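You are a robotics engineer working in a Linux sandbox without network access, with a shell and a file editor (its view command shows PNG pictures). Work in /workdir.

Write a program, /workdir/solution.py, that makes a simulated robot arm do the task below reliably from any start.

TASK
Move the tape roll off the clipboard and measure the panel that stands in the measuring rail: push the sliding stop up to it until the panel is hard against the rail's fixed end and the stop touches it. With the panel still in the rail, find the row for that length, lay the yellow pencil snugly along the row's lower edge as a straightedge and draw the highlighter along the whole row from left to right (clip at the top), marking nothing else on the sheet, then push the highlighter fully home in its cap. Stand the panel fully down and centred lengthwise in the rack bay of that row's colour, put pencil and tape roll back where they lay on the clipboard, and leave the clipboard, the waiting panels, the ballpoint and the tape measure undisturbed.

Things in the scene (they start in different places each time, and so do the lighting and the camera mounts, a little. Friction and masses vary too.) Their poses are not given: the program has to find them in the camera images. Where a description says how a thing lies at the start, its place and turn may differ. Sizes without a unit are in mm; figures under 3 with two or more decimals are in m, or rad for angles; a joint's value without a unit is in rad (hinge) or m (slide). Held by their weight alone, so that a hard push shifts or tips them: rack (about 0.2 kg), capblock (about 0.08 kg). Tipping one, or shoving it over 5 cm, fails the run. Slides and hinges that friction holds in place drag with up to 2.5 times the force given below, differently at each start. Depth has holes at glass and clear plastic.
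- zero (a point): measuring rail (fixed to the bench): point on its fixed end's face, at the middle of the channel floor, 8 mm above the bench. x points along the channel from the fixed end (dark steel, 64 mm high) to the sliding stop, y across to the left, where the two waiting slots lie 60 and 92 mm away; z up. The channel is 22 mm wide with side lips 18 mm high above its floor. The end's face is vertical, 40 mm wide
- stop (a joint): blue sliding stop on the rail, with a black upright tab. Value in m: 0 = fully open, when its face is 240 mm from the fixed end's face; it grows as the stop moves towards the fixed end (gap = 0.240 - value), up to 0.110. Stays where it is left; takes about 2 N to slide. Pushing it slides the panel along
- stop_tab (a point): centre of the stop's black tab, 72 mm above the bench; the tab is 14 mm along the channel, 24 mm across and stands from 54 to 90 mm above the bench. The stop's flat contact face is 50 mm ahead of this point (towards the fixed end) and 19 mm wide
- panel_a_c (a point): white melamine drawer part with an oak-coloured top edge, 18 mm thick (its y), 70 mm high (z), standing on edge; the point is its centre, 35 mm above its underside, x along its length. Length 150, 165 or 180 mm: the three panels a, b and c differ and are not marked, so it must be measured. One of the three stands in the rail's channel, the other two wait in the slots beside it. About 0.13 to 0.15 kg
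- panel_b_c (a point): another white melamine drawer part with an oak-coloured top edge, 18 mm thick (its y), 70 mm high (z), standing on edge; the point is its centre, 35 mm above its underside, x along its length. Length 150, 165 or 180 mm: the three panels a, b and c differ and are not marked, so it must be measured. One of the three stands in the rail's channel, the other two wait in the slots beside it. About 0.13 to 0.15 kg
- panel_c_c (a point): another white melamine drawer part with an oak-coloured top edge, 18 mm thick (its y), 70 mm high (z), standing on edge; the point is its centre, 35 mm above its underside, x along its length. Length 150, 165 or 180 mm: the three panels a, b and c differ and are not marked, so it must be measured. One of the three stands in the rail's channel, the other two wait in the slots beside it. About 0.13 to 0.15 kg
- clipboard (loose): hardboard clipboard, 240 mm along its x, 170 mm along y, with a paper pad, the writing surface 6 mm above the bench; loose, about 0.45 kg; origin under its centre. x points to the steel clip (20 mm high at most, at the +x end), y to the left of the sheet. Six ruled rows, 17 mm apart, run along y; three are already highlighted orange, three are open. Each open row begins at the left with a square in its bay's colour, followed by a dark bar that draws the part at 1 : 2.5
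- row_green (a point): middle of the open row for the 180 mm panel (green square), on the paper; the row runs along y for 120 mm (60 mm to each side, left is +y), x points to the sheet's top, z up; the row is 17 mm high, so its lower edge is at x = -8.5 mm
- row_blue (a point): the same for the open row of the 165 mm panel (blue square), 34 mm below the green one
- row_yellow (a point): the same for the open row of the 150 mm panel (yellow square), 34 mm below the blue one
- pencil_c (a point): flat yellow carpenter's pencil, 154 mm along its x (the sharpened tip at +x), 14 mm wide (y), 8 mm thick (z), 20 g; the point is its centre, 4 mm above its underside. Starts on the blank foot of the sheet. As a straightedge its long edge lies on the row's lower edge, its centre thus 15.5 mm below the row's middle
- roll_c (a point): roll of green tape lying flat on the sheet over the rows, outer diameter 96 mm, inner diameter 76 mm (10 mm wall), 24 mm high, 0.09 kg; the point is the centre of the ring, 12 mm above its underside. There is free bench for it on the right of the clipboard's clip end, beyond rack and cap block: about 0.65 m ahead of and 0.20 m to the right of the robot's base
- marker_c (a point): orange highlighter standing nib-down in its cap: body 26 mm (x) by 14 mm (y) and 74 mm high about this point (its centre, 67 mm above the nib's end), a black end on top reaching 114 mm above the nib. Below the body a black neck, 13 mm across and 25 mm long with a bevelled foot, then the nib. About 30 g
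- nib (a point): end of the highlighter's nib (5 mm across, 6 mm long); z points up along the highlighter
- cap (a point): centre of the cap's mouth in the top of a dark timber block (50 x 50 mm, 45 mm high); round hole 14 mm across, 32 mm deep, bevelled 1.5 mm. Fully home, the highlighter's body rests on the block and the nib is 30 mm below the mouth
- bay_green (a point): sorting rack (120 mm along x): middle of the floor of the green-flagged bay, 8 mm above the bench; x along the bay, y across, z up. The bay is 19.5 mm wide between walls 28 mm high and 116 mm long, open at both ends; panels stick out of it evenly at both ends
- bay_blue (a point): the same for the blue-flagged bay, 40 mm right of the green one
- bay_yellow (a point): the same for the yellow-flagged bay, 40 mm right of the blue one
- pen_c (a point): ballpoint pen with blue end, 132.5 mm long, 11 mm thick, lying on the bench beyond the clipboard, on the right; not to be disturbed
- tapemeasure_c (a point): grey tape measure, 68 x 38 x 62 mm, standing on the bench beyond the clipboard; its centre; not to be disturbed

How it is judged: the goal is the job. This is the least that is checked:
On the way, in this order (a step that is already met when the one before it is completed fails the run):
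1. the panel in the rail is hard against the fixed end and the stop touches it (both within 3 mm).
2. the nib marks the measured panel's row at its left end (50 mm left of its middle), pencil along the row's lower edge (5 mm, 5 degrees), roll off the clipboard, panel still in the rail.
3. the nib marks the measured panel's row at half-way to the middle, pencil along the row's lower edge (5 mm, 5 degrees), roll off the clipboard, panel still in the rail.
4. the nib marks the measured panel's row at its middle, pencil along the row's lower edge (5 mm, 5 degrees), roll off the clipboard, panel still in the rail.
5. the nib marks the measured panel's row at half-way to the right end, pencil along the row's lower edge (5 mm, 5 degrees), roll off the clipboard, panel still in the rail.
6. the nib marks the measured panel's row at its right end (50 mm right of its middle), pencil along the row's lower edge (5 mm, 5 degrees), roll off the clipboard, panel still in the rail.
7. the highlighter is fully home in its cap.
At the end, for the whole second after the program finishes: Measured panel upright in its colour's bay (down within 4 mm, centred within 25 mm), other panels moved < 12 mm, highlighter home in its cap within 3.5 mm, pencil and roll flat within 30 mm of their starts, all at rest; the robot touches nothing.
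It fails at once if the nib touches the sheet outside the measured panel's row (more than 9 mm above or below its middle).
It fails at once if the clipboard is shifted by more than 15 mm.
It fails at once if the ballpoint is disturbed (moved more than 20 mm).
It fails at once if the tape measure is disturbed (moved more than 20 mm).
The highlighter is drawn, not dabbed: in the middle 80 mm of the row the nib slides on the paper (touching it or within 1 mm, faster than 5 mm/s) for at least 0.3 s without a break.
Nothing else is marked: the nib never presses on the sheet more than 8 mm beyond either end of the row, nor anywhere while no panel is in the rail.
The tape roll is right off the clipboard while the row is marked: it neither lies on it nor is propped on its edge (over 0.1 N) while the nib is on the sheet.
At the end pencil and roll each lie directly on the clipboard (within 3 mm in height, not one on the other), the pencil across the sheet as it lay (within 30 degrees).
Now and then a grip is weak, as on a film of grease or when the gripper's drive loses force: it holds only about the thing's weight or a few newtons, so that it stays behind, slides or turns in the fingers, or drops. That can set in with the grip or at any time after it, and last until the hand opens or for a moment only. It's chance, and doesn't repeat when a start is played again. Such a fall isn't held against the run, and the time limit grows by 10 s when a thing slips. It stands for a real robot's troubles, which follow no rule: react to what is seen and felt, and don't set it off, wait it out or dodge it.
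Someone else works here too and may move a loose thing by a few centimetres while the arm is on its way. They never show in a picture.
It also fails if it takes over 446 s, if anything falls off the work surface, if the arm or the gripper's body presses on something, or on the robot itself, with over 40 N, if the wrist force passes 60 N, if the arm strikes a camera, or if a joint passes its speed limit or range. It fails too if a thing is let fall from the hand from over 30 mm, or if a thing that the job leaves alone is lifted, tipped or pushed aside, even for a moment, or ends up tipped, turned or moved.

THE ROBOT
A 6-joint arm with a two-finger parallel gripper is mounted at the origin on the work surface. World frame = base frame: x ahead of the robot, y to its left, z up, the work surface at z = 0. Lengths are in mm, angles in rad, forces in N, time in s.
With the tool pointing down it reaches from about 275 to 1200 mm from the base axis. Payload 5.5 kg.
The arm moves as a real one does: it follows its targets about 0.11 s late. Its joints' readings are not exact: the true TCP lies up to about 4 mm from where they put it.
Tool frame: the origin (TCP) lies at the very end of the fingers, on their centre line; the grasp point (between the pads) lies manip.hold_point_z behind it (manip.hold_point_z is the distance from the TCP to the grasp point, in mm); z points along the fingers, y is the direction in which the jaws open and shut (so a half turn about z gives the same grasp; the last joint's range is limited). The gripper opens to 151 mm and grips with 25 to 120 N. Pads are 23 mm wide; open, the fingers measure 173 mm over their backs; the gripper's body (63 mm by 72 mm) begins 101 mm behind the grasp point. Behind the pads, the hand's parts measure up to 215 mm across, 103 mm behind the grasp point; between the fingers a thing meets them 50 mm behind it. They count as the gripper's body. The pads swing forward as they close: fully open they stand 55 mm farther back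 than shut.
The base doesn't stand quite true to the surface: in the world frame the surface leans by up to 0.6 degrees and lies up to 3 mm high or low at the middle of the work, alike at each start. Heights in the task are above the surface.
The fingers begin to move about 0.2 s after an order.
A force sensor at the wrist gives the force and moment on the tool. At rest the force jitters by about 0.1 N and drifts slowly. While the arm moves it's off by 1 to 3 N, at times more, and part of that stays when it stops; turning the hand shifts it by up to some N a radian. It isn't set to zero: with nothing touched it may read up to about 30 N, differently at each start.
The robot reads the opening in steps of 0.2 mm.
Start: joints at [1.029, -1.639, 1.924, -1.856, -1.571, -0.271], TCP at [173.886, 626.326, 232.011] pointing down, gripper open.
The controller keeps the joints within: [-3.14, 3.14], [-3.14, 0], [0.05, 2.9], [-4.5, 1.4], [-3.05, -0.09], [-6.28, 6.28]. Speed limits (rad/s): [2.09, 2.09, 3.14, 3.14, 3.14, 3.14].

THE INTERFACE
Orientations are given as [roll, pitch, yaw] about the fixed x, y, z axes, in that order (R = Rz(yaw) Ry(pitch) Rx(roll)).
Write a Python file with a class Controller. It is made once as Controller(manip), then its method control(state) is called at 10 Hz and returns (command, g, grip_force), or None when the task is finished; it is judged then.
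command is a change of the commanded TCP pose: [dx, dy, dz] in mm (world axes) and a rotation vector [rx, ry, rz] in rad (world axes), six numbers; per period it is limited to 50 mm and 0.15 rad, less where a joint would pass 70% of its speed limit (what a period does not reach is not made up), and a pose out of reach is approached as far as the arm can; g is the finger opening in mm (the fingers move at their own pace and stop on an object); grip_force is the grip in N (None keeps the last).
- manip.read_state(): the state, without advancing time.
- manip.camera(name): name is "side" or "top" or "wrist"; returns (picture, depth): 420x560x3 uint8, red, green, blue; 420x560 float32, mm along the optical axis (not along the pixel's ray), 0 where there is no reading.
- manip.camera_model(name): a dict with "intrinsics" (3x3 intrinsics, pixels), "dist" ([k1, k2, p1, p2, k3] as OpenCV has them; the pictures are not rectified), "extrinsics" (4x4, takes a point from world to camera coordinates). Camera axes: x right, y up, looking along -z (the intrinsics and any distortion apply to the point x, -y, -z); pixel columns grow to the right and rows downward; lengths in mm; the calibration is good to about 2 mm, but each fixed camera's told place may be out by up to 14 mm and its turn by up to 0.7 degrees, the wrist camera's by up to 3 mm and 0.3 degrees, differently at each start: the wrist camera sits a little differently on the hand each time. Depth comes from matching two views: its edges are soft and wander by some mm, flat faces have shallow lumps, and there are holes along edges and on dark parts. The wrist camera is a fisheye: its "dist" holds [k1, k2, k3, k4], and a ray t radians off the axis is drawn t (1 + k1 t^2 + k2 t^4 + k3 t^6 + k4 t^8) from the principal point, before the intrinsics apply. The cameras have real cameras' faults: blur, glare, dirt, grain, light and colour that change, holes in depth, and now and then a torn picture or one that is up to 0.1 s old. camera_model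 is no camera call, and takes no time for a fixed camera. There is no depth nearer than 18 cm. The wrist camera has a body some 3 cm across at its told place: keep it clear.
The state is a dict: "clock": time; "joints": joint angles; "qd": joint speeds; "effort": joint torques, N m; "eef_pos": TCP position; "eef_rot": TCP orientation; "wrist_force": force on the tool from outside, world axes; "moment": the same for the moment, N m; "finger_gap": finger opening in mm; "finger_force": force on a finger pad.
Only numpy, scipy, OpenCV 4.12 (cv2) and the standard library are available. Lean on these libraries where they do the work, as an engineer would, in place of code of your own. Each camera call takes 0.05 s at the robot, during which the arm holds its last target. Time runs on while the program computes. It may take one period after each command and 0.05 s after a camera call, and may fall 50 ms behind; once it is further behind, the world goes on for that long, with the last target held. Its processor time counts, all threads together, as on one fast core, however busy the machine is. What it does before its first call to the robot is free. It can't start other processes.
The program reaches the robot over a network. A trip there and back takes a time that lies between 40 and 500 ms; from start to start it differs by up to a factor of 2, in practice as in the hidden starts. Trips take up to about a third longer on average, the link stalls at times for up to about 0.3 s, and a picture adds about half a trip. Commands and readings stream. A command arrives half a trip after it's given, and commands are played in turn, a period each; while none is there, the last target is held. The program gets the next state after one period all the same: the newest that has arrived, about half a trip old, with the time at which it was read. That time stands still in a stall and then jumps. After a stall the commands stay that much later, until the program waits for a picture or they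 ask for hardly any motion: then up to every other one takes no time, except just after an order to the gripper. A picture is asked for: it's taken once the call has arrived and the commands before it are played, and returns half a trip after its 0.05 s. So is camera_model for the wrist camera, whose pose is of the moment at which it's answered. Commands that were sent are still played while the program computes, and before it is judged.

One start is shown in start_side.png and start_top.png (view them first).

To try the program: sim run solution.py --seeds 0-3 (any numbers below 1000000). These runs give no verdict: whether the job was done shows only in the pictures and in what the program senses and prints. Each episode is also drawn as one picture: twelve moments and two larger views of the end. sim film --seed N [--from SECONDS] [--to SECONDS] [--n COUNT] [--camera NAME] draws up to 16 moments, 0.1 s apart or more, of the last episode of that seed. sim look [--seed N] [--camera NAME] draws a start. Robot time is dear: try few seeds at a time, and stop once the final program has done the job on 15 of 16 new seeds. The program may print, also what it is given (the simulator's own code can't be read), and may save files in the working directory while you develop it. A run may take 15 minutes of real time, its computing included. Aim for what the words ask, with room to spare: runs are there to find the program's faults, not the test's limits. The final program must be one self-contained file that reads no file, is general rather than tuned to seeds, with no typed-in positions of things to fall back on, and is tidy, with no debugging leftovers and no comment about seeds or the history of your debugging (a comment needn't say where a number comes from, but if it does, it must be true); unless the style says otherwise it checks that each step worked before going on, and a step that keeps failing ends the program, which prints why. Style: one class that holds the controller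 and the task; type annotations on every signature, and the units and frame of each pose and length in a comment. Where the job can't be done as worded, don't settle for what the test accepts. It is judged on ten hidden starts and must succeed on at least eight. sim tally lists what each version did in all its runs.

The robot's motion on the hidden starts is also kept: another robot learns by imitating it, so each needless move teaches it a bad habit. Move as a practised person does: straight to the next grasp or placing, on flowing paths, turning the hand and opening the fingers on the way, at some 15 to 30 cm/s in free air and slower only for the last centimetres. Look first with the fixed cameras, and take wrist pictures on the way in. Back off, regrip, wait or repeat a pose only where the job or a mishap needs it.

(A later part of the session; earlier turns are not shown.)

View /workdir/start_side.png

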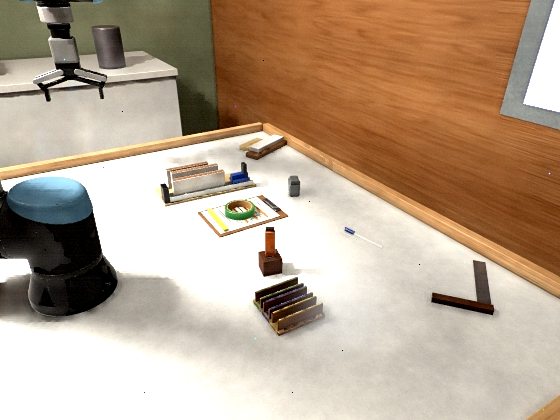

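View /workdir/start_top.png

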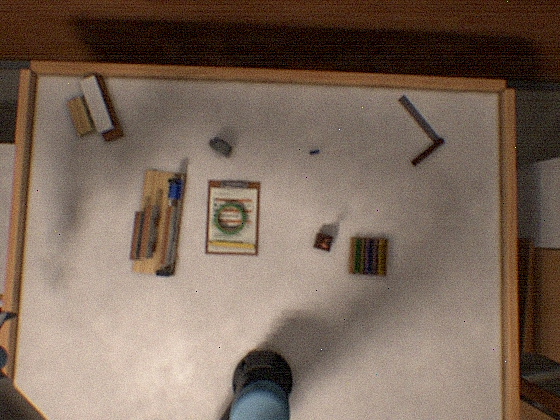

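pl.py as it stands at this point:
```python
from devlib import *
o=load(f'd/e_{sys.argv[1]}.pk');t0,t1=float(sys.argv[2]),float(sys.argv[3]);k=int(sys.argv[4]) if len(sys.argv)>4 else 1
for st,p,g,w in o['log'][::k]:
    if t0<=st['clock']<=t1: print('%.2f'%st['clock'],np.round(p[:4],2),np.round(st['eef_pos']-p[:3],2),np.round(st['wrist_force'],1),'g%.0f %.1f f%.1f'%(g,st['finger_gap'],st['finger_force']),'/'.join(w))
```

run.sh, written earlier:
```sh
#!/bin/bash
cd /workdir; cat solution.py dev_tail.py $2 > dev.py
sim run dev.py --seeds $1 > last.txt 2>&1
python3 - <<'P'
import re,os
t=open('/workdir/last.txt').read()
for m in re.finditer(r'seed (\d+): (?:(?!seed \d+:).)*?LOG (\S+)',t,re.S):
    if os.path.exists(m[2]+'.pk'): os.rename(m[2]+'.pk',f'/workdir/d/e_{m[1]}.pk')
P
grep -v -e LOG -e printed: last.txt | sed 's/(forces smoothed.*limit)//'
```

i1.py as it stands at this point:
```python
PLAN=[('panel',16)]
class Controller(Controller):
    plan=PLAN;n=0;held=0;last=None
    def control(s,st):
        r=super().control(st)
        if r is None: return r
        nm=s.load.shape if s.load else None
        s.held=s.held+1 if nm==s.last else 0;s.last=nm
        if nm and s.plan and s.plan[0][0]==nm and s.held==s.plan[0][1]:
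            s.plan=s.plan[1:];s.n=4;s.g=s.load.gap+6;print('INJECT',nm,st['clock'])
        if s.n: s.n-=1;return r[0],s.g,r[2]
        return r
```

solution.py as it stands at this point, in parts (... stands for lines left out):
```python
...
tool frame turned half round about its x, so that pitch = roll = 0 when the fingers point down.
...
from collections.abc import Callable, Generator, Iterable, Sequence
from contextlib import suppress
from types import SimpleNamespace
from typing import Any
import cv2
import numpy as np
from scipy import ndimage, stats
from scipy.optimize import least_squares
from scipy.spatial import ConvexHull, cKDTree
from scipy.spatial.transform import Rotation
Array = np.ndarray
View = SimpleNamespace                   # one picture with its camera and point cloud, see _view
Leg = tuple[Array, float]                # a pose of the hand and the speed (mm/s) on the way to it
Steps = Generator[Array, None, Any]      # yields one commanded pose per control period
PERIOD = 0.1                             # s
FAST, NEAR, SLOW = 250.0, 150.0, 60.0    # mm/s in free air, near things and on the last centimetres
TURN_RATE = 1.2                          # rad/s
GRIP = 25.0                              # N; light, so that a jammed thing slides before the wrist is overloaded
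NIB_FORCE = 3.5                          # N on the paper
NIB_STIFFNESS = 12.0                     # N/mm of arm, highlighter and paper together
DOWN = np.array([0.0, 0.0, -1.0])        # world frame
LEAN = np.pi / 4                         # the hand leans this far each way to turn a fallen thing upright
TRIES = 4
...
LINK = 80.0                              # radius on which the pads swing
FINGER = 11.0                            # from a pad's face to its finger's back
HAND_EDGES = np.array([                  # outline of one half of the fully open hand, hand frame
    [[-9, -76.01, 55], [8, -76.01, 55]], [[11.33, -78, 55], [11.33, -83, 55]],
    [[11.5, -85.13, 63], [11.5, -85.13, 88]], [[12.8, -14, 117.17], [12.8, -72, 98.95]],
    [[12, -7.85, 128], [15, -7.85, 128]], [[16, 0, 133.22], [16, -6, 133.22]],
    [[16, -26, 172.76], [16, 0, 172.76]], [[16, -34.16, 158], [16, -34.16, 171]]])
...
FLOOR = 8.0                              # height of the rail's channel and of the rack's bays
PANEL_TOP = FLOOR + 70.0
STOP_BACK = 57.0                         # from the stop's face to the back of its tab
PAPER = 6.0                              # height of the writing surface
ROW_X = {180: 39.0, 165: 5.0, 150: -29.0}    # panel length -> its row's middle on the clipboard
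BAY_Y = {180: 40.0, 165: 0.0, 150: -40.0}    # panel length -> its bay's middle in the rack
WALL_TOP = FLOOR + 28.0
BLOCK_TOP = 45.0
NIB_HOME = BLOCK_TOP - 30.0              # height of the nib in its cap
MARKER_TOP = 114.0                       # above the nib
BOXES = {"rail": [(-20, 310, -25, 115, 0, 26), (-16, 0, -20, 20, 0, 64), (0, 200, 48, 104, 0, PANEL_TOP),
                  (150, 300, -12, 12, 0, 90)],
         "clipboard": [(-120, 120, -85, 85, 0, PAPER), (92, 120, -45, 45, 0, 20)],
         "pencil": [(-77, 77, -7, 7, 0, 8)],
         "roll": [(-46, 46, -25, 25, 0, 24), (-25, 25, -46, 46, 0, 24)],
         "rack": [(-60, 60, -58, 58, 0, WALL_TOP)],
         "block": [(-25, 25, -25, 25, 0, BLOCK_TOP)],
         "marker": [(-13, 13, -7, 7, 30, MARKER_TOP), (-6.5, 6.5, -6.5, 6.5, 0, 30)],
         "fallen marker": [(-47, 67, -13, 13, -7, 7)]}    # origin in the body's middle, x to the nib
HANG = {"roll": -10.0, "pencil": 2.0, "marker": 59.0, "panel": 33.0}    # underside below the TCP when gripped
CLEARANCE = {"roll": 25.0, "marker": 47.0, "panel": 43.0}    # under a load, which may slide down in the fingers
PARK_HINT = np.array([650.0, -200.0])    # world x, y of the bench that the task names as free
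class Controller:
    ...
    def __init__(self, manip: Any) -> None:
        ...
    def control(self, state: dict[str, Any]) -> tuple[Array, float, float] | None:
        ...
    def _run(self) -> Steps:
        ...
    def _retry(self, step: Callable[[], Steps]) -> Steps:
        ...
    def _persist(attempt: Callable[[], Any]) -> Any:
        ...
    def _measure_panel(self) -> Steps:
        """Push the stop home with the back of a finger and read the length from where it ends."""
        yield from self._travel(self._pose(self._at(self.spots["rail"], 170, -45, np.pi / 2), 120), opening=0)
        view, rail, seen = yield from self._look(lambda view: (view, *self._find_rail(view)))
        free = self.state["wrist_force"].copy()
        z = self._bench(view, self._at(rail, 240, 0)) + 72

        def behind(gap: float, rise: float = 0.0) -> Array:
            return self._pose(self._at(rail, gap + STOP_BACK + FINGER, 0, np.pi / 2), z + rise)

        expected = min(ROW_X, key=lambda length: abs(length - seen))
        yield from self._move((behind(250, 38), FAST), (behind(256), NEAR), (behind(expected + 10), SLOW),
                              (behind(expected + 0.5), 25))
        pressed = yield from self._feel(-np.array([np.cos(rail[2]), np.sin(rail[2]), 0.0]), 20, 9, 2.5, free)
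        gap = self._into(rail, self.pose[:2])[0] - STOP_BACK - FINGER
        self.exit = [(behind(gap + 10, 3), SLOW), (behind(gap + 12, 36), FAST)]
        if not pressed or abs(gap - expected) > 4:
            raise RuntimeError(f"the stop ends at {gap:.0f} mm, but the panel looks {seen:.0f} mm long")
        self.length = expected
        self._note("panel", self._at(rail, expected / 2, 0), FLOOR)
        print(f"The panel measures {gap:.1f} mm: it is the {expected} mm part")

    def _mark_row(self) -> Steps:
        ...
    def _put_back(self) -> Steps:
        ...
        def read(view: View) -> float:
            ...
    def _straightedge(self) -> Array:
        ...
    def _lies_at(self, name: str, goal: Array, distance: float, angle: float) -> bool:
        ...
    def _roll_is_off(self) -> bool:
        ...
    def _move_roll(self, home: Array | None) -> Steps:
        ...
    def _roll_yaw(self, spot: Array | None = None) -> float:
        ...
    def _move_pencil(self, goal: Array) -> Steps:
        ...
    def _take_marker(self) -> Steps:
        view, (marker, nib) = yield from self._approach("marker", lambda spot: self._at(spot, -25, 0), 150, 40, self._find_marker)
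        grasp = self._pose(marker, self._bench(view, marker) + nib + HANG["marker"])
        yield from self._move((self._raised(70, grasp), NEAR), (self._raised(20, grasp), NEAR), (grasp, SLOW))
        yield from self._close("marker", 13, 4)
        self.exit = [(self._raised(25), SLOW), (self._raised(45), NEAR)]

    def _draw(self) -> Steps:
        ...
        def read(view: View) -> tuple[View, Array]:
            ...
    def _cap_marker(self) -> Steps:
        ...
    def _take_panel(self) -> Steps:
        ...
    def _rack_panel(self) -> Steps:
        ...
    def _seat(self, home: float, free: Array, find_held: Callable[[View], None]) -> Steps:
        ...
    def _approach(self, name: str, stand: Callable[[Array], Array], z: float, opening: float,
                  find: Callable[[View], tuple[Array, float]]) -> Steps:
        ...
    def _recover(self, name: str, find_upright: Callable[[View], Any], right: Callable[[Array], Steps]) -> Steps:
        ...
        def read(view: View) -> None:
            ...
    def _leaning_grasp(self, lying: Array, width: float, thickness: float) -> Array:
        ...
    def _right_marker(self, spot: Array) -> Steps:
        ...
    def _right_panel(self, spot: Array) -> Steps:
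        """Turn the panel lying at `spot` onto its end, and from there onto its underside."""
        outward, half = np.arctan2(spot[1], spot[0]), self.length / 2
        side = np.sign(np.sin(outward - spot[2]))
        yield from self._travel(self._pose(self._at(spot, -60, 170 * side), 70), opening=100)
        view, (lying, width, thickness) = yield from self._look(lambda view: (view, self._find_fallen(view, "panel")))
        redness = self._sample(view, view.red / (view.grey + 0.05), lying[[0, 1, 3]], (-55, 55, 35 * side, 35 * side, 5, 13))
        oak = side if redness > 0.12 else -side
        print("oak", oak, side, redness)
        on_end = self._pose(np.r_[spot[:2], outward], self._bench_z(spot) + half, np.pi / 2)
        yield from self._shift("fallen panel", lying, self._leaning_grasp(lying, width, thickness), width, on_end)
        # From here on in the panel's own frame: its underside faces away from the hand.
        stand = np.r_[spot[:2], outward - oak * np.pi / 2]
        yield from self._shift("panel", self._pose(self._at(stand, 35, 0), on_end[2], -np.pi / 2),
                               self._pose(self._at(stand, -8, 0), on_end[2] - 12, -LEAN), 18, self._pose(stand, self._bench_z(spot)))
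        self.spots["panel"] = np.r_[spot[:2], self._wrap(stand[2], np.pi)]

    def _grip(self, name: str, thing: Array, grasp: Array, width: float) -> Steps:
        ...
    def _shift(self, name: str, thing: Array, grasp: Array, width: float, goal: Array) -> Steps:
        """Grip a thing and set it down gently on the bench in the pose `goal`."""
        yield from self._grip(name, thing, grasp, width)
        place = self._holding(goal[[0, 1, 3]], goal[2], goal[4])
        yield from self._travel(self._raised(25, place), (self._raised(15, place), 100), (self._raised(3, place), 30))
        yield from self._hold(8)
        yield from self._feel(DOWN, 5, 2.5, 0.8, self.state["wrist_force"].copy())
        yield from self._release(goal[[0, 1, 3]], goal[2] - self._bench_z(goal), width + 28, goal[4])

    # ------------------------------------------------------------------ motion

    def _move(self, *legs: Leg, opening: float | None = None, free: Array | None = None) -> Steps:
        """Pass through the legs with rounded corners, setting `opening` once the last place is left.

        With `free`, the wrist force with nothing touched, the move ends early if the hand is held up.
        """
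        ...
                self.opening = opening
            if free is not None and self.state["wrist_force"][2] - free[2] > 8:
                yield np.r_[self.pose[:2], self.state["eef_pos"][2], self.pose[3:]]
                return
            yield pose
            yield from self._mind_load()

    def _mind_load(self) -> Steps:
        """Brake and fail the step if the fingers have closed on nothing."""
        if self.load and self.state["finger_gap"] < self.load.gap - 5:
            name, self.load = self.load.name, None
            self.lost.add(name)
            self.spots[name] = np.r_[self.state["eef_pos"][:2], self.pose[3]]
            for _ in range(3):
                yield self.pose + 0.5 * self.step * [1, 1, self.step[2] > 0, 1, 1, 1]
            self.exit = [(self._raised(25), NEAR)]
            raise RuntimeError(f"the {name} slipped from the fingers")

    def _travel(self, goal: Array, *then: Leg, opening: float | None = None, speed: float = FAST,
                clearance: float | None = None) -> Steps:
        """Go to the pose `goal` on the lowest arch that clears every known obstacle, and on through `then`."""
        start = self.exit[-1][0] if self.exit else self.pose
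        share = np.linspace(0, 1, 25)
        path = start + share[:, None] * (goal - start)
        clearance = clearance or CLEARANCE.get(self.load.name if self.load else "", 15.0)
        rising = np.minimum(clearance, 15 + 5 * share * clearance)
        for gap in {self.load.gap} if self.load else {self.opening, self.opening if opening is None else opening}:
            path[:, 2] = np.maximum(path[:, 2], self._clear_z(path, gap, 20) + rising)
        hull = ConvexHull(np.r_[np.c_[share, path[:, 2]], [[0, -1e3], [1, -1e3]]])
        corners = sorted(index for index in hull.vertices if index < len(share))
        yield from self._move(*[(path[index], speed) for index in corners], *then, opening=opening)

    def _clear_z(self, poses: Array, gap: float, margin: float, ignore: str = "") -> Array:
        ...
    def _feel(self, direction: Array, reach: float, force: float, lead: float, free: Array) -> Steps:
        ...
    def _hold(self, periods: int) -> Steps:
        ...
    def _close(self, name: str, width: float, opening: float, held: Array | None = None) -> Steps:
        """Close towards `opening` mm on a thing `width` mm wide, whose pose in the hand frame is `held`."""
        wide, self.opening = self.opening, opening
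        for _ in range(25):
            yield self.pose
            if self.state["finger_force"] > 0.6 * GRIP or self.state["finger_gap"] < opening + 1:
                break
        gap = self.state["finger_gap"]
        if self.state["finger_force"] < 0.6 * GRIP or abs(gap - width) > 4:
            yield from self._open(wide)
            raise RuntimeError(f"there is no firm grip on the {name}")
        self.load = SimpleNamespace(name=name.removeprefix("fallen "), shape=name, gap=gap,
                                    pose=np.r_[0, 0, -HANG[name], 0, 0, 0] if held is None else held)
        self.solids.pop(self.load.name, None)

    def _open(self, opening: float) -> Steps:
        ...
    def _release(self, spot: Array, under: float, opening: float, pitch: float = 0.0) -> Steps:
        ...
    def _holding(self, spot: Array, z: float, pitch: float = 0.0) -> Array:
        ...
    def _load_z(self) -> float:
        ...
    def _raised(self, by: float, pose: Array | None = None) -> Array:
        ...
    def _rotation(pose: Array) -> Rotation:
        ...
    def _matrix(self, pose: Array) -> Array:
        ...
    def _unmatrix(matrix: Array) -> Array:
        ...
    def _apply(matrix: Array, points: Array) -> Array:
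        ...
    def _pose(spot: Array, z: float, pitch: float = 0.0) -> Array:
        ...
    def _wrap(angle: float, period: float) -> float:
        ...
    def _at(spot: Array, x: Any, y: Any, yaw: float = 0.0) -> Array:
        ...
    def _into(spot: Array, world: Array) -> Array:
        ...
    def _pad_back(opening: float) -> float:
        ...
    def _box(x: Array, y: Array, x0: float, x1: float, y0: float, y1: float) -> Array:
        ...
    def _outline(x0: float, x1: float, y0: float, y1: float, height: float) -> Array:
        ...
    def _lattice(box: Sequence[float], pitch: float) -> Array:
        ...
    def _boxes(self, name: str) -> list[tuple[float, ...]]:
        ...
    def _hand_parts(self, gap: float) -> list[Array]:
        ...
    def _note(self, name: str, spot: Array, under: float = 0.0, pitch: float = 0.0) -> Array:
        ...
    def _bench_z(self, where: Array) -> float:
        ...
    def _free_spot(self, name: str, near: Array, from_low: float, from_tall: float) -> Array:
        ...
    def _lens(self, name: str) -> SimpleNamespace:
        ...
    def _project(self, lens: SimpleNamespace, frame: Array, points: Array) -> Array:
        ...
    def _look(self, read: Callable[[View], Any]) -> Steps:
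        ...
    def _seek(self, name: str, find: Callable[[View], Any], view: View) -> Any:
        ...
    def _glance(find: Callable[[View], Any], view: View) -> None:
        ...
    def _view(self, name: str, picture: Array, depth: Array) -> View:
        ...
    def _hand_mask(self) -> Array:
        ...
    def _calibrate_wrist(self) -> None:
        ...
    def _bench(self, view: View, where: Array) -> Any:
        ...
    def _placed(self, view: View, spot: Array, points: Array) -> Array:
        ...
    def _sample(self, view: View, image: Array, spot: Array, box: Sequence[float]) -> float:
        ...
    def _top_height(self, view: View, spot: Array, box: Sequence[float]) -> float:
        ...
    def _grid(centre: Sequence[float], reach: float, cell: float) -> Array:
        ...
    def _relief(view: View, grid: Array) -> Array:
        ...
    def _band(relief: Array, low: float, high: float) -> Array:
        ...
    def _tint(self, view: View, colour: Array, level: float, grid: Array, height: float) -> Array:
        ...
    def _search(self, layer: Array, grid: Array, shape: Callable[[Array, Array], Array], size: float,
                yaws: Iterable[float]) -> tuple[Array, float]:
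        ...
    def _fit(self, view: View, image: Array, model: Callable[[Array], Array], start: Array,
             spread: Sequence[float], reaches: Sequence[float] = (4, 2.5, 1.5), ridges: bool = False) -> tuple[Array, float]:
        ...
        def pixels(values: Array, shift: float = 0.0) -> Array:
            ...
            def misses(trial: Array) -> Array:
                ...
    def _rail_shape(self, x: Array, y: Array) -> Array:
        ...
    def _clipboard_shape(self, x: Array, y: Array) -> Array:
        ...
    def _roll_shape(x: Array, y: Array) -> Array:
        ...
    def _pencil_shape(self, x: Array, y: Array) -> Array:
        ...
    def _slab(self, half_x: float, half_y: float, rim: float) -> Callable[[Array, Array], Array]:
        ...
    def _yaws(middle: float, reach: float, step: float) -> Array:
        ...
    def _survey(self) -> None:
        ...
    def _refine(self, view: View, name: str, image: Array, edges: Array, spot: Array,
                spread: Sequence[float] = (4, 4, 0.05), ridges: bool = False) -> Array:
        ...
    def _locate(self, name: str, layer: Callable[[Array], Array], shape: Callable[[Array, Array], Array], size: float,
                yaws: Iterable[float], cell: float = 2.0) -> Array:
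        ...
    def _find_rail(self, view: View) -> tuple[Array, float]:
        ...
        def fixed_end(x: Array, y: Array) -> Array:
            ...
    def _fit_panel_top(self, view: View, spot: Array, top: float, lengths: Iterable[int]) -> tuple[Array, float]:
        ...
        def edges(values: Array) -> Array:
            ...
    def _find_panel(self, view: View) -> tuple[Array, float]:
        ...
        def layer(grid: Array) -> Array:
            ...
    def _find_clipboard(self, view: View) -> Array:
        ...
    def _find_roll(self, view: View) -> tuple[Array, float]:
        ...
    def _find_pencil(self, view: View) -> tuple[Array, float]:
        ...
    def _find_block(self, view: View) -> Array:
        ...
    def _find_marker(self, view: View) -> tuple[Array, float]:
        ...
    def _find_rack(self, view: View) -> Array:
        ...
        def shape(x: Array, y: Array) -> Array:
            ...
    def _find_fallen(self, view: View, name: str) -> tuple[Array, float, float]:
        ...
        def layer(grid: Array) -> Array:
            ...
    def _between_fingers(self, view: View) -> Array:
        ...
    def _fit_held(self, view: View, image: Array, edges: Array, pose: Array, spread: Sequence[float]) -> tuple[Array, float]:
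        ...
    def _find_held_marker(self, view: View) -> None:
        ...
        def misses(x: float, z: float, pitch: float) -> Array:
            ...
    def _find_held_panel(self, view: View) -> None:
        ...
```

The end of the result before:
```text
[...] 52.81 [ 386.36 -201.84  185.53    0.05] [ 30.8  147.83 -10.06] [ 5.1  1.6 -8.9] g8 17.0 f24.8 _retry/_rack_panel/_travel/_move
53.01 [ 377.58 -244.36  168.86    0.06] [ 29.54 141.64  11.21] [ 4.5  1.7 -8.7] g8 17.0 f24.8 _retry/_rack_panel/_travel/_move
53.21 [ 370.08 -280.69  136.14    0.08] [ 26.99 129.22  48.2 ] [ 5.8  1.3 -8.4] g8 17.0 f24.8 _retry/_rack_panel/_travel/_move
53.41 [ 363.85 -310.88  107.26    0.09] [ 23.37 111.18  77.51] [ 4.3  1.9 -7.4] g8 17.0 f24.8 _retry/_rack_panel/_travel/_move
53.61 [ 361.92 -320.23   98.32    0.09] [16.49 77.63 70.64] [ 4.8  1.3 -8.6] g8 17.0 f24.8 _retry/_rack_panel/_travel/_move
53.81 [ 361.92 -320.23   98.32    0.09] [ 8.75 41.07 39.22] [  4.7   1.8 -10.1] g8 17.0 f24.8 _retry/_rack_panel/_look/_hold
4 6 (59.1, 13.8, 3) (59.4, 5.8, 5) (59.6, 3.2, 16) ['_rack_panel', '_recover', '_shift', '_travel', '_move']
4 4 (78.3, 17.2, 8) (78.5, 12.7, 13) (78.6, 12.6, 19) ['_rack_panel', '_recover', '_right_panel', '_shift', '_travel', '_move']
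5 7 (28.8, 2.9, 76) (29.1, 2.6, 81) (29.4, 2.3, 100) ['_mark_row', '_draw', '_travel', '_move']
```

```bash
cd /workdir && cp solution.py v3.py && python3 - <<'E'
exec(open('ed.py').read())
rep("TRIES = 4","TRIES = 5")
rep("self.exit = [(self._raised(25), SLOW), (self._raised(45), NEAR)]",
    "# Straight up until even a highlighter that has slid down in the fingers is out of its cap.\n        self.exit = [(self._raised(25), SLOW), (self._raised(85), NEAR)]")
between("        redness = self._sample(","        on_end =","""        # The reddest stretch counts, as a smear on the lens may pale the others.
        redness = max(self._sample(view, view.red / (view.grey + 0.05), lying[[0, 1, 3]],
                                   (x, x + 25, 35 * side, 35 * side, 4, 12)) for x in range(-62, 38, 25))
        oak = side if redness > 0.16 else -side
        print("oak", oak, side, redness)
""")
between('        yield from self._shift("panel", self._pose(self._at(stand, 35','        self.spots["panel"] = np.r_[spot[:2], self._wrap(stand',
'''        panel = self._pose(self._at(stand, 35, 0), on_end[2], -np.pi / 2)
        grasp = self._pose(self._at(stand, -8, 0), on_end[2] - 12, -LEAN)
        yield from self._retry(lambda: self._shift("panel", panel, grasp, 18, self._pose(stand, self._bench_z(spot))))
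''')
between("        yield from self._travel(self._raised(25, place), (self._raised(15, place), 100)","    # ------------------------------------------------------------------ motion",
'''        yield from self._travel(self._raised(25, place), (self._raised(6, place), SLOW))
        yield from self._hold(8)
        yield from self._feel(DOWN, 10, 2.5, 1.0, self.state["wrist_force"].copy())
        yield from self._release(goal[[0, 1, 3]], goal[2] - self._bench_z(goal), width + 28, goal[4])
        top = self._bench_z(goal) + self.solids[name.removeprefix("fallen ")][:, 2].max()
        self.exit = [(self._raised(top + 20 - self.pose[2]), NEAR)]

''')
between("    def _mind_load","    def _travel",'''    def _mind_load(self) -> Steps:
        """Fail the step if the fingers have closed on nothing, or if the grip weakens as the load is lifted."""
        load = self.load
        if not load:
            return
        load.lifting &= np.linalg.norm((self.pose - load.grasp)[:3]) < 32 and self.opening < load.gap
        if self.state["finger_gap"] < load.gap - 5:
            self.load = None
            self.lost.add(load.name)
            self.spots[load.name] = np.r_[self.state["eef_pos"][:2], self.pose[3]]
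            for _ in range(3):
                yield self.pose + 0.5 * self.step * [1, 1, self.step[2] > 0, 1, 1, 1]
            self.exit = [(self._raised(25), NEAR)]
            raise RuntimeError(f"the {load.name} slipped from the fingers")
        if load.lifting and self.state["finger_force"] < 0.5 * GRIP:
            self.load, self.solids[load.name] = None, load.room
            yield from self._feel(DOWN, self.pose[2] - load.grasp[2] + 1, 4, 1.2, load.free)
            yield from self._open(load.gap + 26)
            raise RuntimeError(f"the grip on the {load.name} is weak")

''')
rep("        wide, self.opening = self.opening, opening\n","        wide, self.opening, free = self.opening, opening, self.state[\"wrist_force\"].copy()\n")
between('        self.load = SimpleNamespace(name=name','    def _open','''        thing = name.removeprefix("fallen ")
        self.load = SimpleNamespace(name=thing, shape=name, pose=np.r_[0, 0, -HANG[name], 0, 0, 0] if held is None else held,
                                    gap=gap, grasp=self.pose, free=free, room=self.solids.pop(thing), lifting=True)

''')
rep("abs(gap - expected) > 4","abs(gap - expected) > 5")
done()
E
(echo "PLAN=[('panel',16)]"; cat inj.py) > i1.py; ./run.sh 5-7 i1.py
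```

```text
seed 5: ran (139.32 s, 3.92 s of it while the program computed)
  peaks : {'wrist_N': 19.34, 'joint_speed': 0.49}
    The panel measures 180.0 mm: it is the 180 mm part
    held marker [-2.1140e+00 -6.0157e+01  1.7000e-02] [-9.7400e-01 -0.0000e+00 -6.0157e+01  0.0000e+00  3.0000e-03  0.0000e+00] 1.0
    nib 0.16932661783377512
    stroke 2.6745755193577794 3.709480515117724 -0.11110572348184716
    held marker [-2.0610e+00 -6.0068e+01  1.7000e-02] [-9.8300e-01  0.0000e+00 -6.0068e+01 -0.0000e+00  4.0000e-03 -0.0000e+00] 1.0
    seat True 0.11129565876185765
    INJECT panel 52.8583
    Trying again: the panel slipped from the fingers
    oak -1.0 -1.0 0.43142056465148926
    held panel [-1.65040e+00 -0.00000e+00 -3.34159e+01 -0.00000e+00  2.90000e-03
      0.00000e+00] 1.0
    Trying again: the panel sits on a wall of the bay
    held panel [-1.26240e+00 -0.00000e+00 -3.36242e+01  0.00000e+00 -3.10000e-03
     -0.00000e+00] 1.0
    Trying again: the panel sits on a wall of the bay
    held panel [-5.22100e-01 -0.00000e+00 -3.34924e+01  0.00000e+00 -1.43000e-02
     -0.00000e+00] 1.0
    seat True -0.1646456640937064
    Done
seed 6: ran (132.82 s, 3.55 s of it while the program computed)
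  peaks : {'wrist_N': 26.87, 'joint_speed': 0.41}
    The panel measures 183.1 mm: it is the 180 mm part
    held marker [-4.8600e-01 -5.8163e+01  8.0000e-03] [ 8.9200e-01  0.0000e+00 -5.8163e+01 -0.0000e+00 -9.0000e-03 -0.0000e+00] 1.0
    nib -0.2074267864536674
    stroke 2.4794656401110378 4.366655005866216 -0.05066295742725632
    held marker [-3.2100e-01 -5.8228e+01  4.0000e-03] [ 1.8200e-01 -0.0000e+00 -5.8228e+01  0.0000e+00 -2.0000e-03  0.0000e+00] 1.0
    seat True 0.019852380040145334
    INJECT panel 54.2417
    Trying again: the panel slipped from the fingers
    oak -1.0 -1.0 0.24052537977695465
    held panel [-1.48990e+00 -0.00000e+00 -3.25689e+01 -0.00000e+00  7.40000e-03
      0.00000e+00] 1.0
    seat True 1.2407260351490308
    Done
seed 7: ran (138.79 s, 3.4 s of it while the program computed)
  peaks : {'wrist_N': 20.2, 'joint_speed': 0.53}
    The panel measures 164.9 mm: it is the 165 mm part
    held marker [-1.2070e+00 -5.9908e+01  1.7000e-02] [ 1.7600e-01  0.0000e+00 -5.9908e+01 -0.0000e+00  2.0000e-03 -0.0000e+00] 1.0
    nib 0.1423622027185214
    stroke 2.7290039266906803 4.005357616543924 -0.04106136861453705
    held marker [-3.1700e-01 -5.9867e+01  8.0000e-03] [  0.328   0.    -59.867   0.      0.      0.   ] 1.0
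    seat True 0.06324704247170132
    INJECT panel 53.9667
    Trying again: the panel slipped from the fingers
    oak -1.0 -1.0 0.35092806816101074
    held panel [-1.91380e+00 -0.00000e+00 -3.31744e+01 -0.00000e+00  4.20000e-03
      0.00000e+00] 1.0
    seat True -0.10714233340769397
    Done
seed 5 drawn, picture: /workdir/pics/film_35_5.png
seed 6 drawn, picture: /workdir/pics/film_35_6.png
seed 7 drawn, picture: /workdir/pics/film_35_7.png
3 run
```

View /workdir/pics/film_35_5.png

```bash
cd /workdir && python3 pl.py 5 106 124 2 | cut -c1-150; python3 t6.py 5 2>&1 | tail; cat t6.py
```

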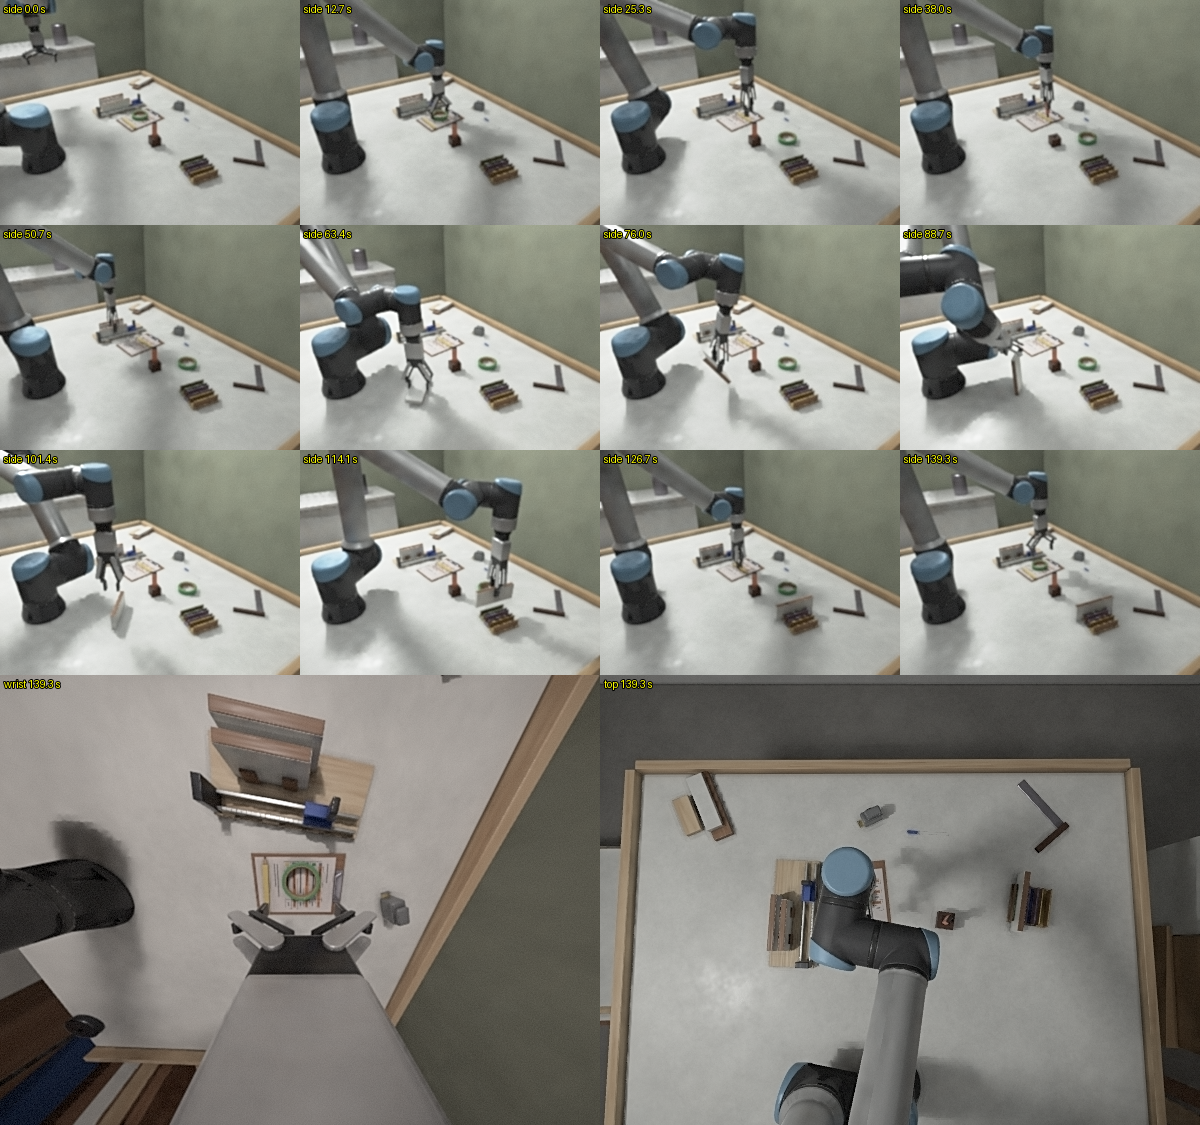

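```text
106.03 [ 272.64 -223.44   87.65    0.87] [ -3.22   0.74 -46.29] [ 0.7 -4.9 -3. ] g8 17.2 f24.9 _retry/_rack_panel/_travel/_move
106.23 [ 295.28 -239.43  102.37    0.79] [-25.56  17.09 -47.88] [ 1.4 -5.4 -3.4] g8 17.2 f24.9 _retry/_rack_panel/_travel/_move
106.43 [ 334.54 -267.98  105.6     0.64] [-63.62  45.5  -28.83] [ 1.8 -5.5 -2.3] g8 17.2 f24.9 _retry/_rack_panel/_travel/_move
106.63 [ 374.92 -297.36  108.06    0.48] [-90.67  65.61 -10.52] [ 0.7 -4.1 -1.9] g8 17.2 f24.9 _retry/_rack_panel/_travel/_move
106.83 [ 415.29 -326.75  110.52    0.33] [-97.58  70.64  -5.71] [ 1.3 -5.6 -2.1] g8 17.2 f24.9 _retry/_rack_panel/_travel/_move
107.03 [ 455.68 -356.14  112.42    0.18] [-97.88  70.92  -5.02] [ 2.9 -5.1 -1.9] g8 17.2 f24.9 _retry/_rack_panel/_travel/_move
107.23 [ 494.9  -384.68  112.59    0.03] [-96.65  70.11  -2.82] [ 2.9 -5.1 -2.9] g8 17.2 f24.9 _retry/_rack_panel/_travel/_move
107.42 [ 517.06 -400.81  112.3    -0.06] [-80.09  58.11  -0.48] [ 2.2 -4.8 -2.1] g8 17.2 f24.9 _retry/_rack_panel/_travel/_move
107.63 [ 519.23 -402.39  112.28   -0.07] [-40.52  29.29   0.49] [ 1.3 -5.7 -1.5] g8 17.2 f24.9 _retry/_rack_panel/_look/_hold
107.83 [ 519.23 -402.39  112.28   -0.07] [-10.65   7.66   0.08] [ 3.6 -6.2 -2.7] g8 17.2 f24.9 _retry/_rack_panel/_look/_hold
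108.59 [ 523.44 -403.21  107.17   -0.09] [-4.31  0.91  4.94] [ 2.4 -5.6 -3. ] g8 17.2 f24.9 _retry/_rack_panel/_move
108.80 [ 534.62 -405.4    93.45   -0.14] [-15.45   3.13  18.69] [ 2.3 -5.6 -2.9] g8 17.2 f24.9 _retry/_rack_panel/_move
109.00 [ 541.47 -406.74   82.86   -0.18] [-20.37   4.03  27.  ] [ 1.1 -5.8 -2. ] g8 17.2 f24.9 _retry/_rack_panel/_move
109.19 [ 542.13 -406.87   77.32   -0.18] [-12.83   2.49  22.63] [ 1.9 -6.1 -2.3] g8 17.2 f24.9 _retry/_rack_panel/_move
109.40 [ 542.13 -406.87   73.2    -0.18] [-3.04  0.68 13.45] [ 2.6 -5.9 -2.6] g8 17.2 f24.9 _retry/_rack_panel/_move
109.59 [ 542.13 -406.87   72.     -0.18] [-0.25  0.17  7.51] [ 2.6 -5.9 -3. ] g8 17.2 f24.9 _retry/_rack_panel/_move
109.79 [ 542.13 -406.87   72.     -0.18] [-0.09  0.11  2.74] [ 2.6 -5.7 -2.4] g8 17.2 f24.9 _retry/_rack_panel/_feel
110.00 [ 542.13 -406.87   74.28   -0.18] [ 0.07 -0.22 -1.5 ] [-1.5 -3.1 10.6] g8 17.2 f26.4 _retry/_rack_panel/_travel/_move
110.20 [ 541.68 -406.78   88.59   -0.18] [  0.46  -0.16 -16.45] [ 2.7 -6.6 -2.3] g8 17.2 f25.4 _retry/_rack_panel/_travel/_move
110.39 [ 533.74 -405.25  111.94   -0.14] [  8.3   -1.59 -38.7 ] [ 2.5 -5.8 -2.8] g8 17.2 f25.2 _retry/_rack_panel/_travel/_move
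110.60 [ 521.59 -402.89  113.63   -0.08] [ 20.1   -3.72 -32.9 ] [ 2.3 -5.3 -3.6] g8 17.2 f25.2 _retry/_rack_panel/_travel/_move
110.79 [ 519.22 -402.43  112.74   -0.06] [ 19.04  -3.76 -10.49] [ 3.7 -6.2 -2.7] g8 17.2 f25.2 _retry/_rack_panel/_travel/_move
111.00 [ 519.22 -402.43  112.74   -0.06] [ 7.06 -1.48  1.29] [ 1.8 -5.2 -1.8] g8 17.2 f25.2 _retry/_rack_panel/_look/_hold
111.19 [ 520.33 -402.58  111.51   -0.07] [-0.64  0.16  1.32] [ 1.8 -5.6 -2.8] g8 17.2 f25.2 _retry/_rack_panel/_move
111.95 [ 529.25 -403.76  101.67   -0.11] [-10.13   1.41  10.9 ] [ 2.6 -5.7 -2.6] g8 17.2 f25.2 _retry/_rack_panel/_move
112.15 [ 540.87 -405.29   88.21   -0.16] [-21.35   2.92  24.01] [ 2.2 -6.2 -2.4] g8 17.2 f25.2 _retry/_rack_panel/_move
112.35 [ 544.68 -405.79   80.43   -0.17] [-19.77   2.58  25.89] [ 1.7 -5.3 -1.5] g8 17.2 f25.2 _retry/_rack_panel/_move
112.55 [ 544.68 -405.79   75.51   -0.17] [-8.35  1.13 17.97] [ 2.7 -5.9 -1.9] g8 17.2 f25.2 _retry/_rack_panel/_move
112.75 [ 544.68 -405.79   72.5    -0.17] [-1.14  0.26 10.64] [ 3.4 -6.  -2.6] g8 17.2 f25.2 _retry/_rack_panel/_move
112.94 [ 544.68 -405.79   72.16   -0.17] [-0.09  0.12  5.38] [ 2.8 -5.9 -2. ] g8 17.2 f25.2 _retry/_rack_panel/_feel
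113.14 [ 544.68 -405.79   73.6    -0.17] [-0.12  0.02  0.  ] [-0.2 -4.6  4.9] g8 17.2 f26.3 _retry/_rack_panel/_feel
113.35 [ 544.68 -405.79   78.66   -0.17] [ 0.16 -0.25 -5.83] [-1.7 -2.2 11.3] g8 17.2 f26.9 _retry/_rack_panel/_travel/_move
113.54 [ 541.78 -405.38  102.35   -0.16] [  3.02  -0.61 -29.26] [ 0.4 -5.7  3.2] g8 17.2 f26.0 _retry/_rack_panel/_travel/_move
113.75 [ 529.21 -403.61  115.14   -0.09] [ 15.33  -2.   -39.58] [ 2.6 -6.1 -2.9] g8 17.2 f25.3 _retry/_rack_panel/_travel/_move
113.95 [ 521.81 -402.56  113.01   -0.05] [ 21.5   -2.87 -21.57] [ 3.6 -6.4 -2.9] g8 17.2 f25.3 _retry/_rack_panel/_travel/_move
114.14 [ 521.54 -402.53  112.91   -0.05] [13.95 -2.15 -1.7 ] [ 3.3 -5.7 -1.9] g8 17.2 f25.3 _retry/_rack_panel/_look/_hold
114.35 [ 521.54 -402.53  112.91   -0.05] [ 2.43 -0.27  0.66] [ 1.5 -5.7 -3.2] g8 17.2 f25.3 _retry/_rack_panel/_look/_hold
115.15 [ 525.49 -403.42  107.62   -0.08] [-4.05  1.    5.14] [ 2.4 -6.  -2.5] g8 17.2 f25.2 _retry/_rack_panel/_move
115.35 [ 535.92 -405.79   93.44   -0.14] [-14.43   3.35  19.34] [ 2.2 -5.7 -2.4] g8 17.2 f25.2 _retry/_rack_panel/_move
115.54 [ 542.1  -407.2    82.75   -0.17] [-19.02   4.35  27.94] [ 1.9 -6.4 -2.3] g8 17.2 f25.2 _retry/_rack_panel/_move
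115.74 [ 542.67 -407.33   77.23   -0.18] [-11.73   2.66  22.86] [ 2.6 -6.2 -2. ] g8 17.2 f25.3 _retry/_rack_panel/_move
115.95 [ 542.67 -407.33   73.19   -0.18] [-2.69  0.68 13.37] [ 3.4 -5.9 -3.1] g8 17.2 f25.3 _retry/_rack_panel/_move
116.14 [ 542.67 -407.33   72.06   -0.18] [-0.16  0.14  7.38] [ 3.  -5.8 -2.8] g8 17.2 f25.3 _retry/_rack_panel/_move
116.35 [ 542.67 -407.33   72.06   -0.18] [-0.1   0.13  2.46] [ 2.8 -6.  -2.5] g8 17.2 f25.3 _retry/_rack_panel/_feel
116.55 [ 542.67 -407.33   71.81   -0.18] [-0.07 -0.02  0.49] [ 2.7 -6.9 -2.1] g8 17.2 f25.4 _retry/_rack_panel/_feel
116.75 [ 542.67 -407.33   71.31   -0.18] [-0.05 -0.01  0.68] [ 2.6 -6.6 -2.4] g8 17.2 f25.4 _retry/_rack_panel/_feel
116.94 [ 542.67 -407.33   70.92   -0.18] [-0.03 -0.01  1.  ] [ 2.5 -6.5 -2.2] g8 17.2 f25.4 _retry/_rack_panel/_feel
117.14 [ 542.25 -407.25   69.3    -0.18] [ 0.36 -0.11  2.15] [ 2.7 -6.8 -2.1] g8 17.2 f25.4 _retry/_rack_panel/_move
117.35 [ 541.1  -407.05   64.87   -0.18] [ 1.48 -0.3   6.08] [ 2.6 -6.4 -2.2] g8 17.2 f25.3 _retry/_rack_panel/_move
117.55 [ 540.07 -406.87   59.48   -0.18] [ 2.42 -0.48 10.62] [ 2.9 -6.9 -2. ] g8 17.2 f25.3 _retry/_rack_panel/_move
117.75 [ 539.77 -406.81   52.46   -0.18] [ 1.86 -0.33 14.22] [ 3.  -5.5 -2.2] g8 17.2 f25.3 _retry/_rack_panel/_move
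117.95 [ 539.77 -406.81   46.61   -0.18] [ 0.59 -0.09 15.06] [ 2.5 -6.4 -2.5] g8 17.2 f25.3 _retry/_rack_panel/_move
118.14 [ 539.77 -406.81   43.52   -0.18] [-0.04  0.02 12.08] [ 2.7 -6.9 -2.3] g8 17.2 f25.3 _retry/_rack_panel/_move
118.35 [ 539.77 -406.81   42.9    -0.18] [-0.12  0.04  5.84] [ 2.3 -6.  -2.3] g8 17.2 f25.3 _retry/_rack_panel/_move
118.55 [ 539.77 -406.81   42.9    -0.18] [-0.08  0.03  1.62] [ 2.6 -6.3 -2.1] g8 17.2 f25.3 _retry/_rack_panel/_seat/_feel
118.75 [ 539.77 -406.81   42.55   -0.18] [-0.09  0.03  0.38] [ 2.3 -6.2 -2.8] g8 17.2 f25.3 _retry/_rack_panel/_seat/_feel
118.95 [ 539.77 -406.81   42.2    -0.18] [-0.09  0.06  0.57] [ 2.6 -6.3 -2.5] g8 17.2 f25.3 _retry/_rack_panel/_seat/_feel
119.14 [ 539.77 -406.81   41.93   -0.18] [-0.04  0.02  0.7 ] [ 2.3 -6.1 -2.6] g8 17.2 f25.3 _retry/_rack_panel/_seat/_feel
119.35 [ 539.77 -406.81   41.58   -0.18] [-0.07  0.05  0.64] [ 2.5 -6.2 -2.5] g8 17.2 f25.3 _retry/_rack_panel/_seat/_feel
119.55 [ 539.77 -406.81   41.23   -0.18] [-0.08  0.04  0.68] [ 2.4 -6.2 -2.4] g8 17.2 f25.3 _retry/_rack_panel/_seat/_feel
119.75 [ 539.77 -406.81   40.95   -0.18] [-0.11  0.03  0.7 ] [ 1.5 -5.5 -0. ] g8 17.2 f25.6 _retry/_rack_panel/_seat/_feel
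119.95 [ 539.77 -406.81   41.54   -0.18] [-0.02 -0.13  0.  ] [-0.4 -4.2  4.3] g8 17.2 f26.3 _retry/_rack_panel/_seat/_feel
120.15 [ 539.77 -406.81   41.54   -0.18] [ 0.03 -0.23 -0.11] [-2.2 -3.2  8.5] g28 17.2 f26.8 _retry/_rack_panel/_release/_open
120.35 [ 539.77 -406.81   41.54   -0.18] [ 0.07 -0.21 -0.03] [ 0.7 -5.   2.6] g28 17.2 f26.1 _retry/_rack_panel/_release/_open
120.55 [ 539.77 -406.81   41.54   -0.18] [ 0.1  -0.13  0.08] [ 2.9 -6.4 -1.6] g28 17.2 f25.5 _retry/_rack_panel/_release/_open
120.75 [ 539.77 -406.81   44.04   -0.18] [-0.   -0.01 -2.53] [ 2.4 -5.9 -1.3] g28 28.0 f0.0 _retry/_put_back/_move_pencil/_approach/_travel/_move
120.94 [ 539.77 -406.81   64.04   -0.18] [  0.01  -0.01 -22.51] [ 2.1 -6.  -1.2] g28 28.0 f0.0 _retry/_put_back/_move_pencil/_approach/_travel/_move
121.14 [ 540.88 -394.53   87.42   -0.13] [ -1.2  -12.21 -45.3 ] [ 2.2 -6.  -1.6] g32 28.0 f0.0 _retry/_put_back/_move_pencil/_approach/_travel/_move
121.34 [ 544.61 -353.21   92.8     0.04] [ -5.01 -53.44 -39.38] [ 2.6 -5.4 -1.6] g32 28.0 f0.0 _retry/_put_back/_move_pencil/_approach/_travel/_move
121.54 [ 549.1  -303.46   90.88    0.24] [ -8.78 -98.73 -12.98] [ 3.  -6.9 -0.5] g32 28.0 f0.0 _retry/_put_back/_move_pencil/_approach/_travel/_move
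121.74 [ 553.59 -253.72   88.48    0.44] [ -10.47 -119.95    3.02] [ 1.4 -5.7 -1.5] g32 32.0 f0.0 _retry/_put_back/_move_pencil/_approach/_travel/_mov
121.94 [ 558.07 -204.01   85.65    0.63] [ -10.67 -122.14    6.27] [ 3.3 -5.6 -0.1] g32 32.0 f0.0 _retry/_put_back/_move_pencil/_approach/_travel/_mov
122.14 [ 562.54 -154.49   80.68    0.83] [ -10.71 -121.94    8.94] [ 3.5 -6.   1.2] g32 32.0 f0.0 _retry/_put_back/_move_pencil/_approach/_travel/_mov
122.35 [ 567.   -105.06   74.63    1.03] [ -10.47 -119.58   12.33] [ 1.6 -5.1  0.2] g32 32.0 f0.0 _retry/_put_back/_move_pencil/_approach/_travel/_mov
122.55 [571.47 -55.63  68.58   1.23] [ -10.44 -119.42   14.34] [ 1.5 -5.2 -1. ] g32 32.0 f0.0 _retry/_put_back/_move_pencil/_approach/_travel/_move
122.75 [575.93  -6.19  62.53   1.42] [ -10.47 -119.4    14.61] [ 1.6 -4.4 -0.5] g32 32.0 f0.0 _retry/_put_back/_move_pencil/_approach/_travel/_move
122.95 [580.01  38.97  57.     1.6 ] [ -10.12 -115.1    14.08] [ 0.1 -6.4 -1.3] g32 32.0 f0.0 _retry/_put_back/_move_pencil/_approach/_travel/_move
123.15 [581.48  55.31  55.     1.67] [ -7.09 -82.02  10.05] [ 1.3 -4.4  0.3] g32 32.0 f0.0 _retry/_put_back/_move_pencil/_approach/_travel/_move
123.35 [581.48  55.31  55.     1.67] [ -2.87 -34.02   4.15] [ 1.6 -4.5 -1.7] g32 32.0 f0.0 _retry/_put_back/_move_pencil/_approach/_look/_hold
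123.54 [581.2   57.    53.18   1.67] [-0.28 -7.08  2.43] [ 0.4 -4.1 -1.4] g32 32.0 f0.0 _retry/_put_back/_move_pencil/_move
5 ['_mark_row', '_take_marker', '_approach', '_look', '_persist'] bay in first frame [-0. -0.  0.] ['search 0.37', 'fit 0.91 d[ 0.01  1.61 -0.01]']
the rack is not seen
5 ['_rack_panel', '_look', '_persist'] bay in first frame [-1.554 -0.142  1.997] ['search 0.42', 'fit 0.94 d[ 0.02  1.58 -0.02]']
held panel [ -1.65   -0.    -33.416  -0.      0.003   0.   ] 1.0
5 ['_rack_panel', '_look', '_persist'] bay in first frame [ 0.938  0.724 13.608] ['search 0.41', 'fit 0.93 d[ 0.01  1.52 -0.01]']
held panel [ -1.262  -0.    -33.624   0.     -0.003  -0.   ] 1.0
5 ['_rack_panel', '_look', '_persist'] bay in first frame [-0.408  0.57   9.796] ['search 0.43', 'fit 0.96 d[ 0.02  1.72 -0.  ]']
held panel [ -0.522  -0.    -33.492   0.     -0.014  -0.   ] 1.0
from devlib import *
ims=[]
for s in sys.argv[1:]:
  o,c=replay(s);n=0
  for p in o['pics'][2:]:
    if p['name']!='wrist': continue
    v=enter(c,p);w=p['where']
    if '_take_marker' in w or '_cap_marker' in w or (p['load'] and p['load']['name']=='panel'):
        r=attempt(c._find_rack,v)
        if n==0: r0=r
        if isinstance(r,Exception): print(r);continue
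        print(s,w[2:],'bay in first frame',c._into(r0,c._at(r,25,S.BAY_Y[c.length]))*[1,1,1000]-[25,S.BAY_Y[c.length],0],c.info);n+=1
        if p['load'] and p['load']['name']=='panel':
            c._find_held_panel(v);ims.append(overlay(c,p['im'],None,640))
            if n>3: break
save('v.png',tile(ims,3))
```

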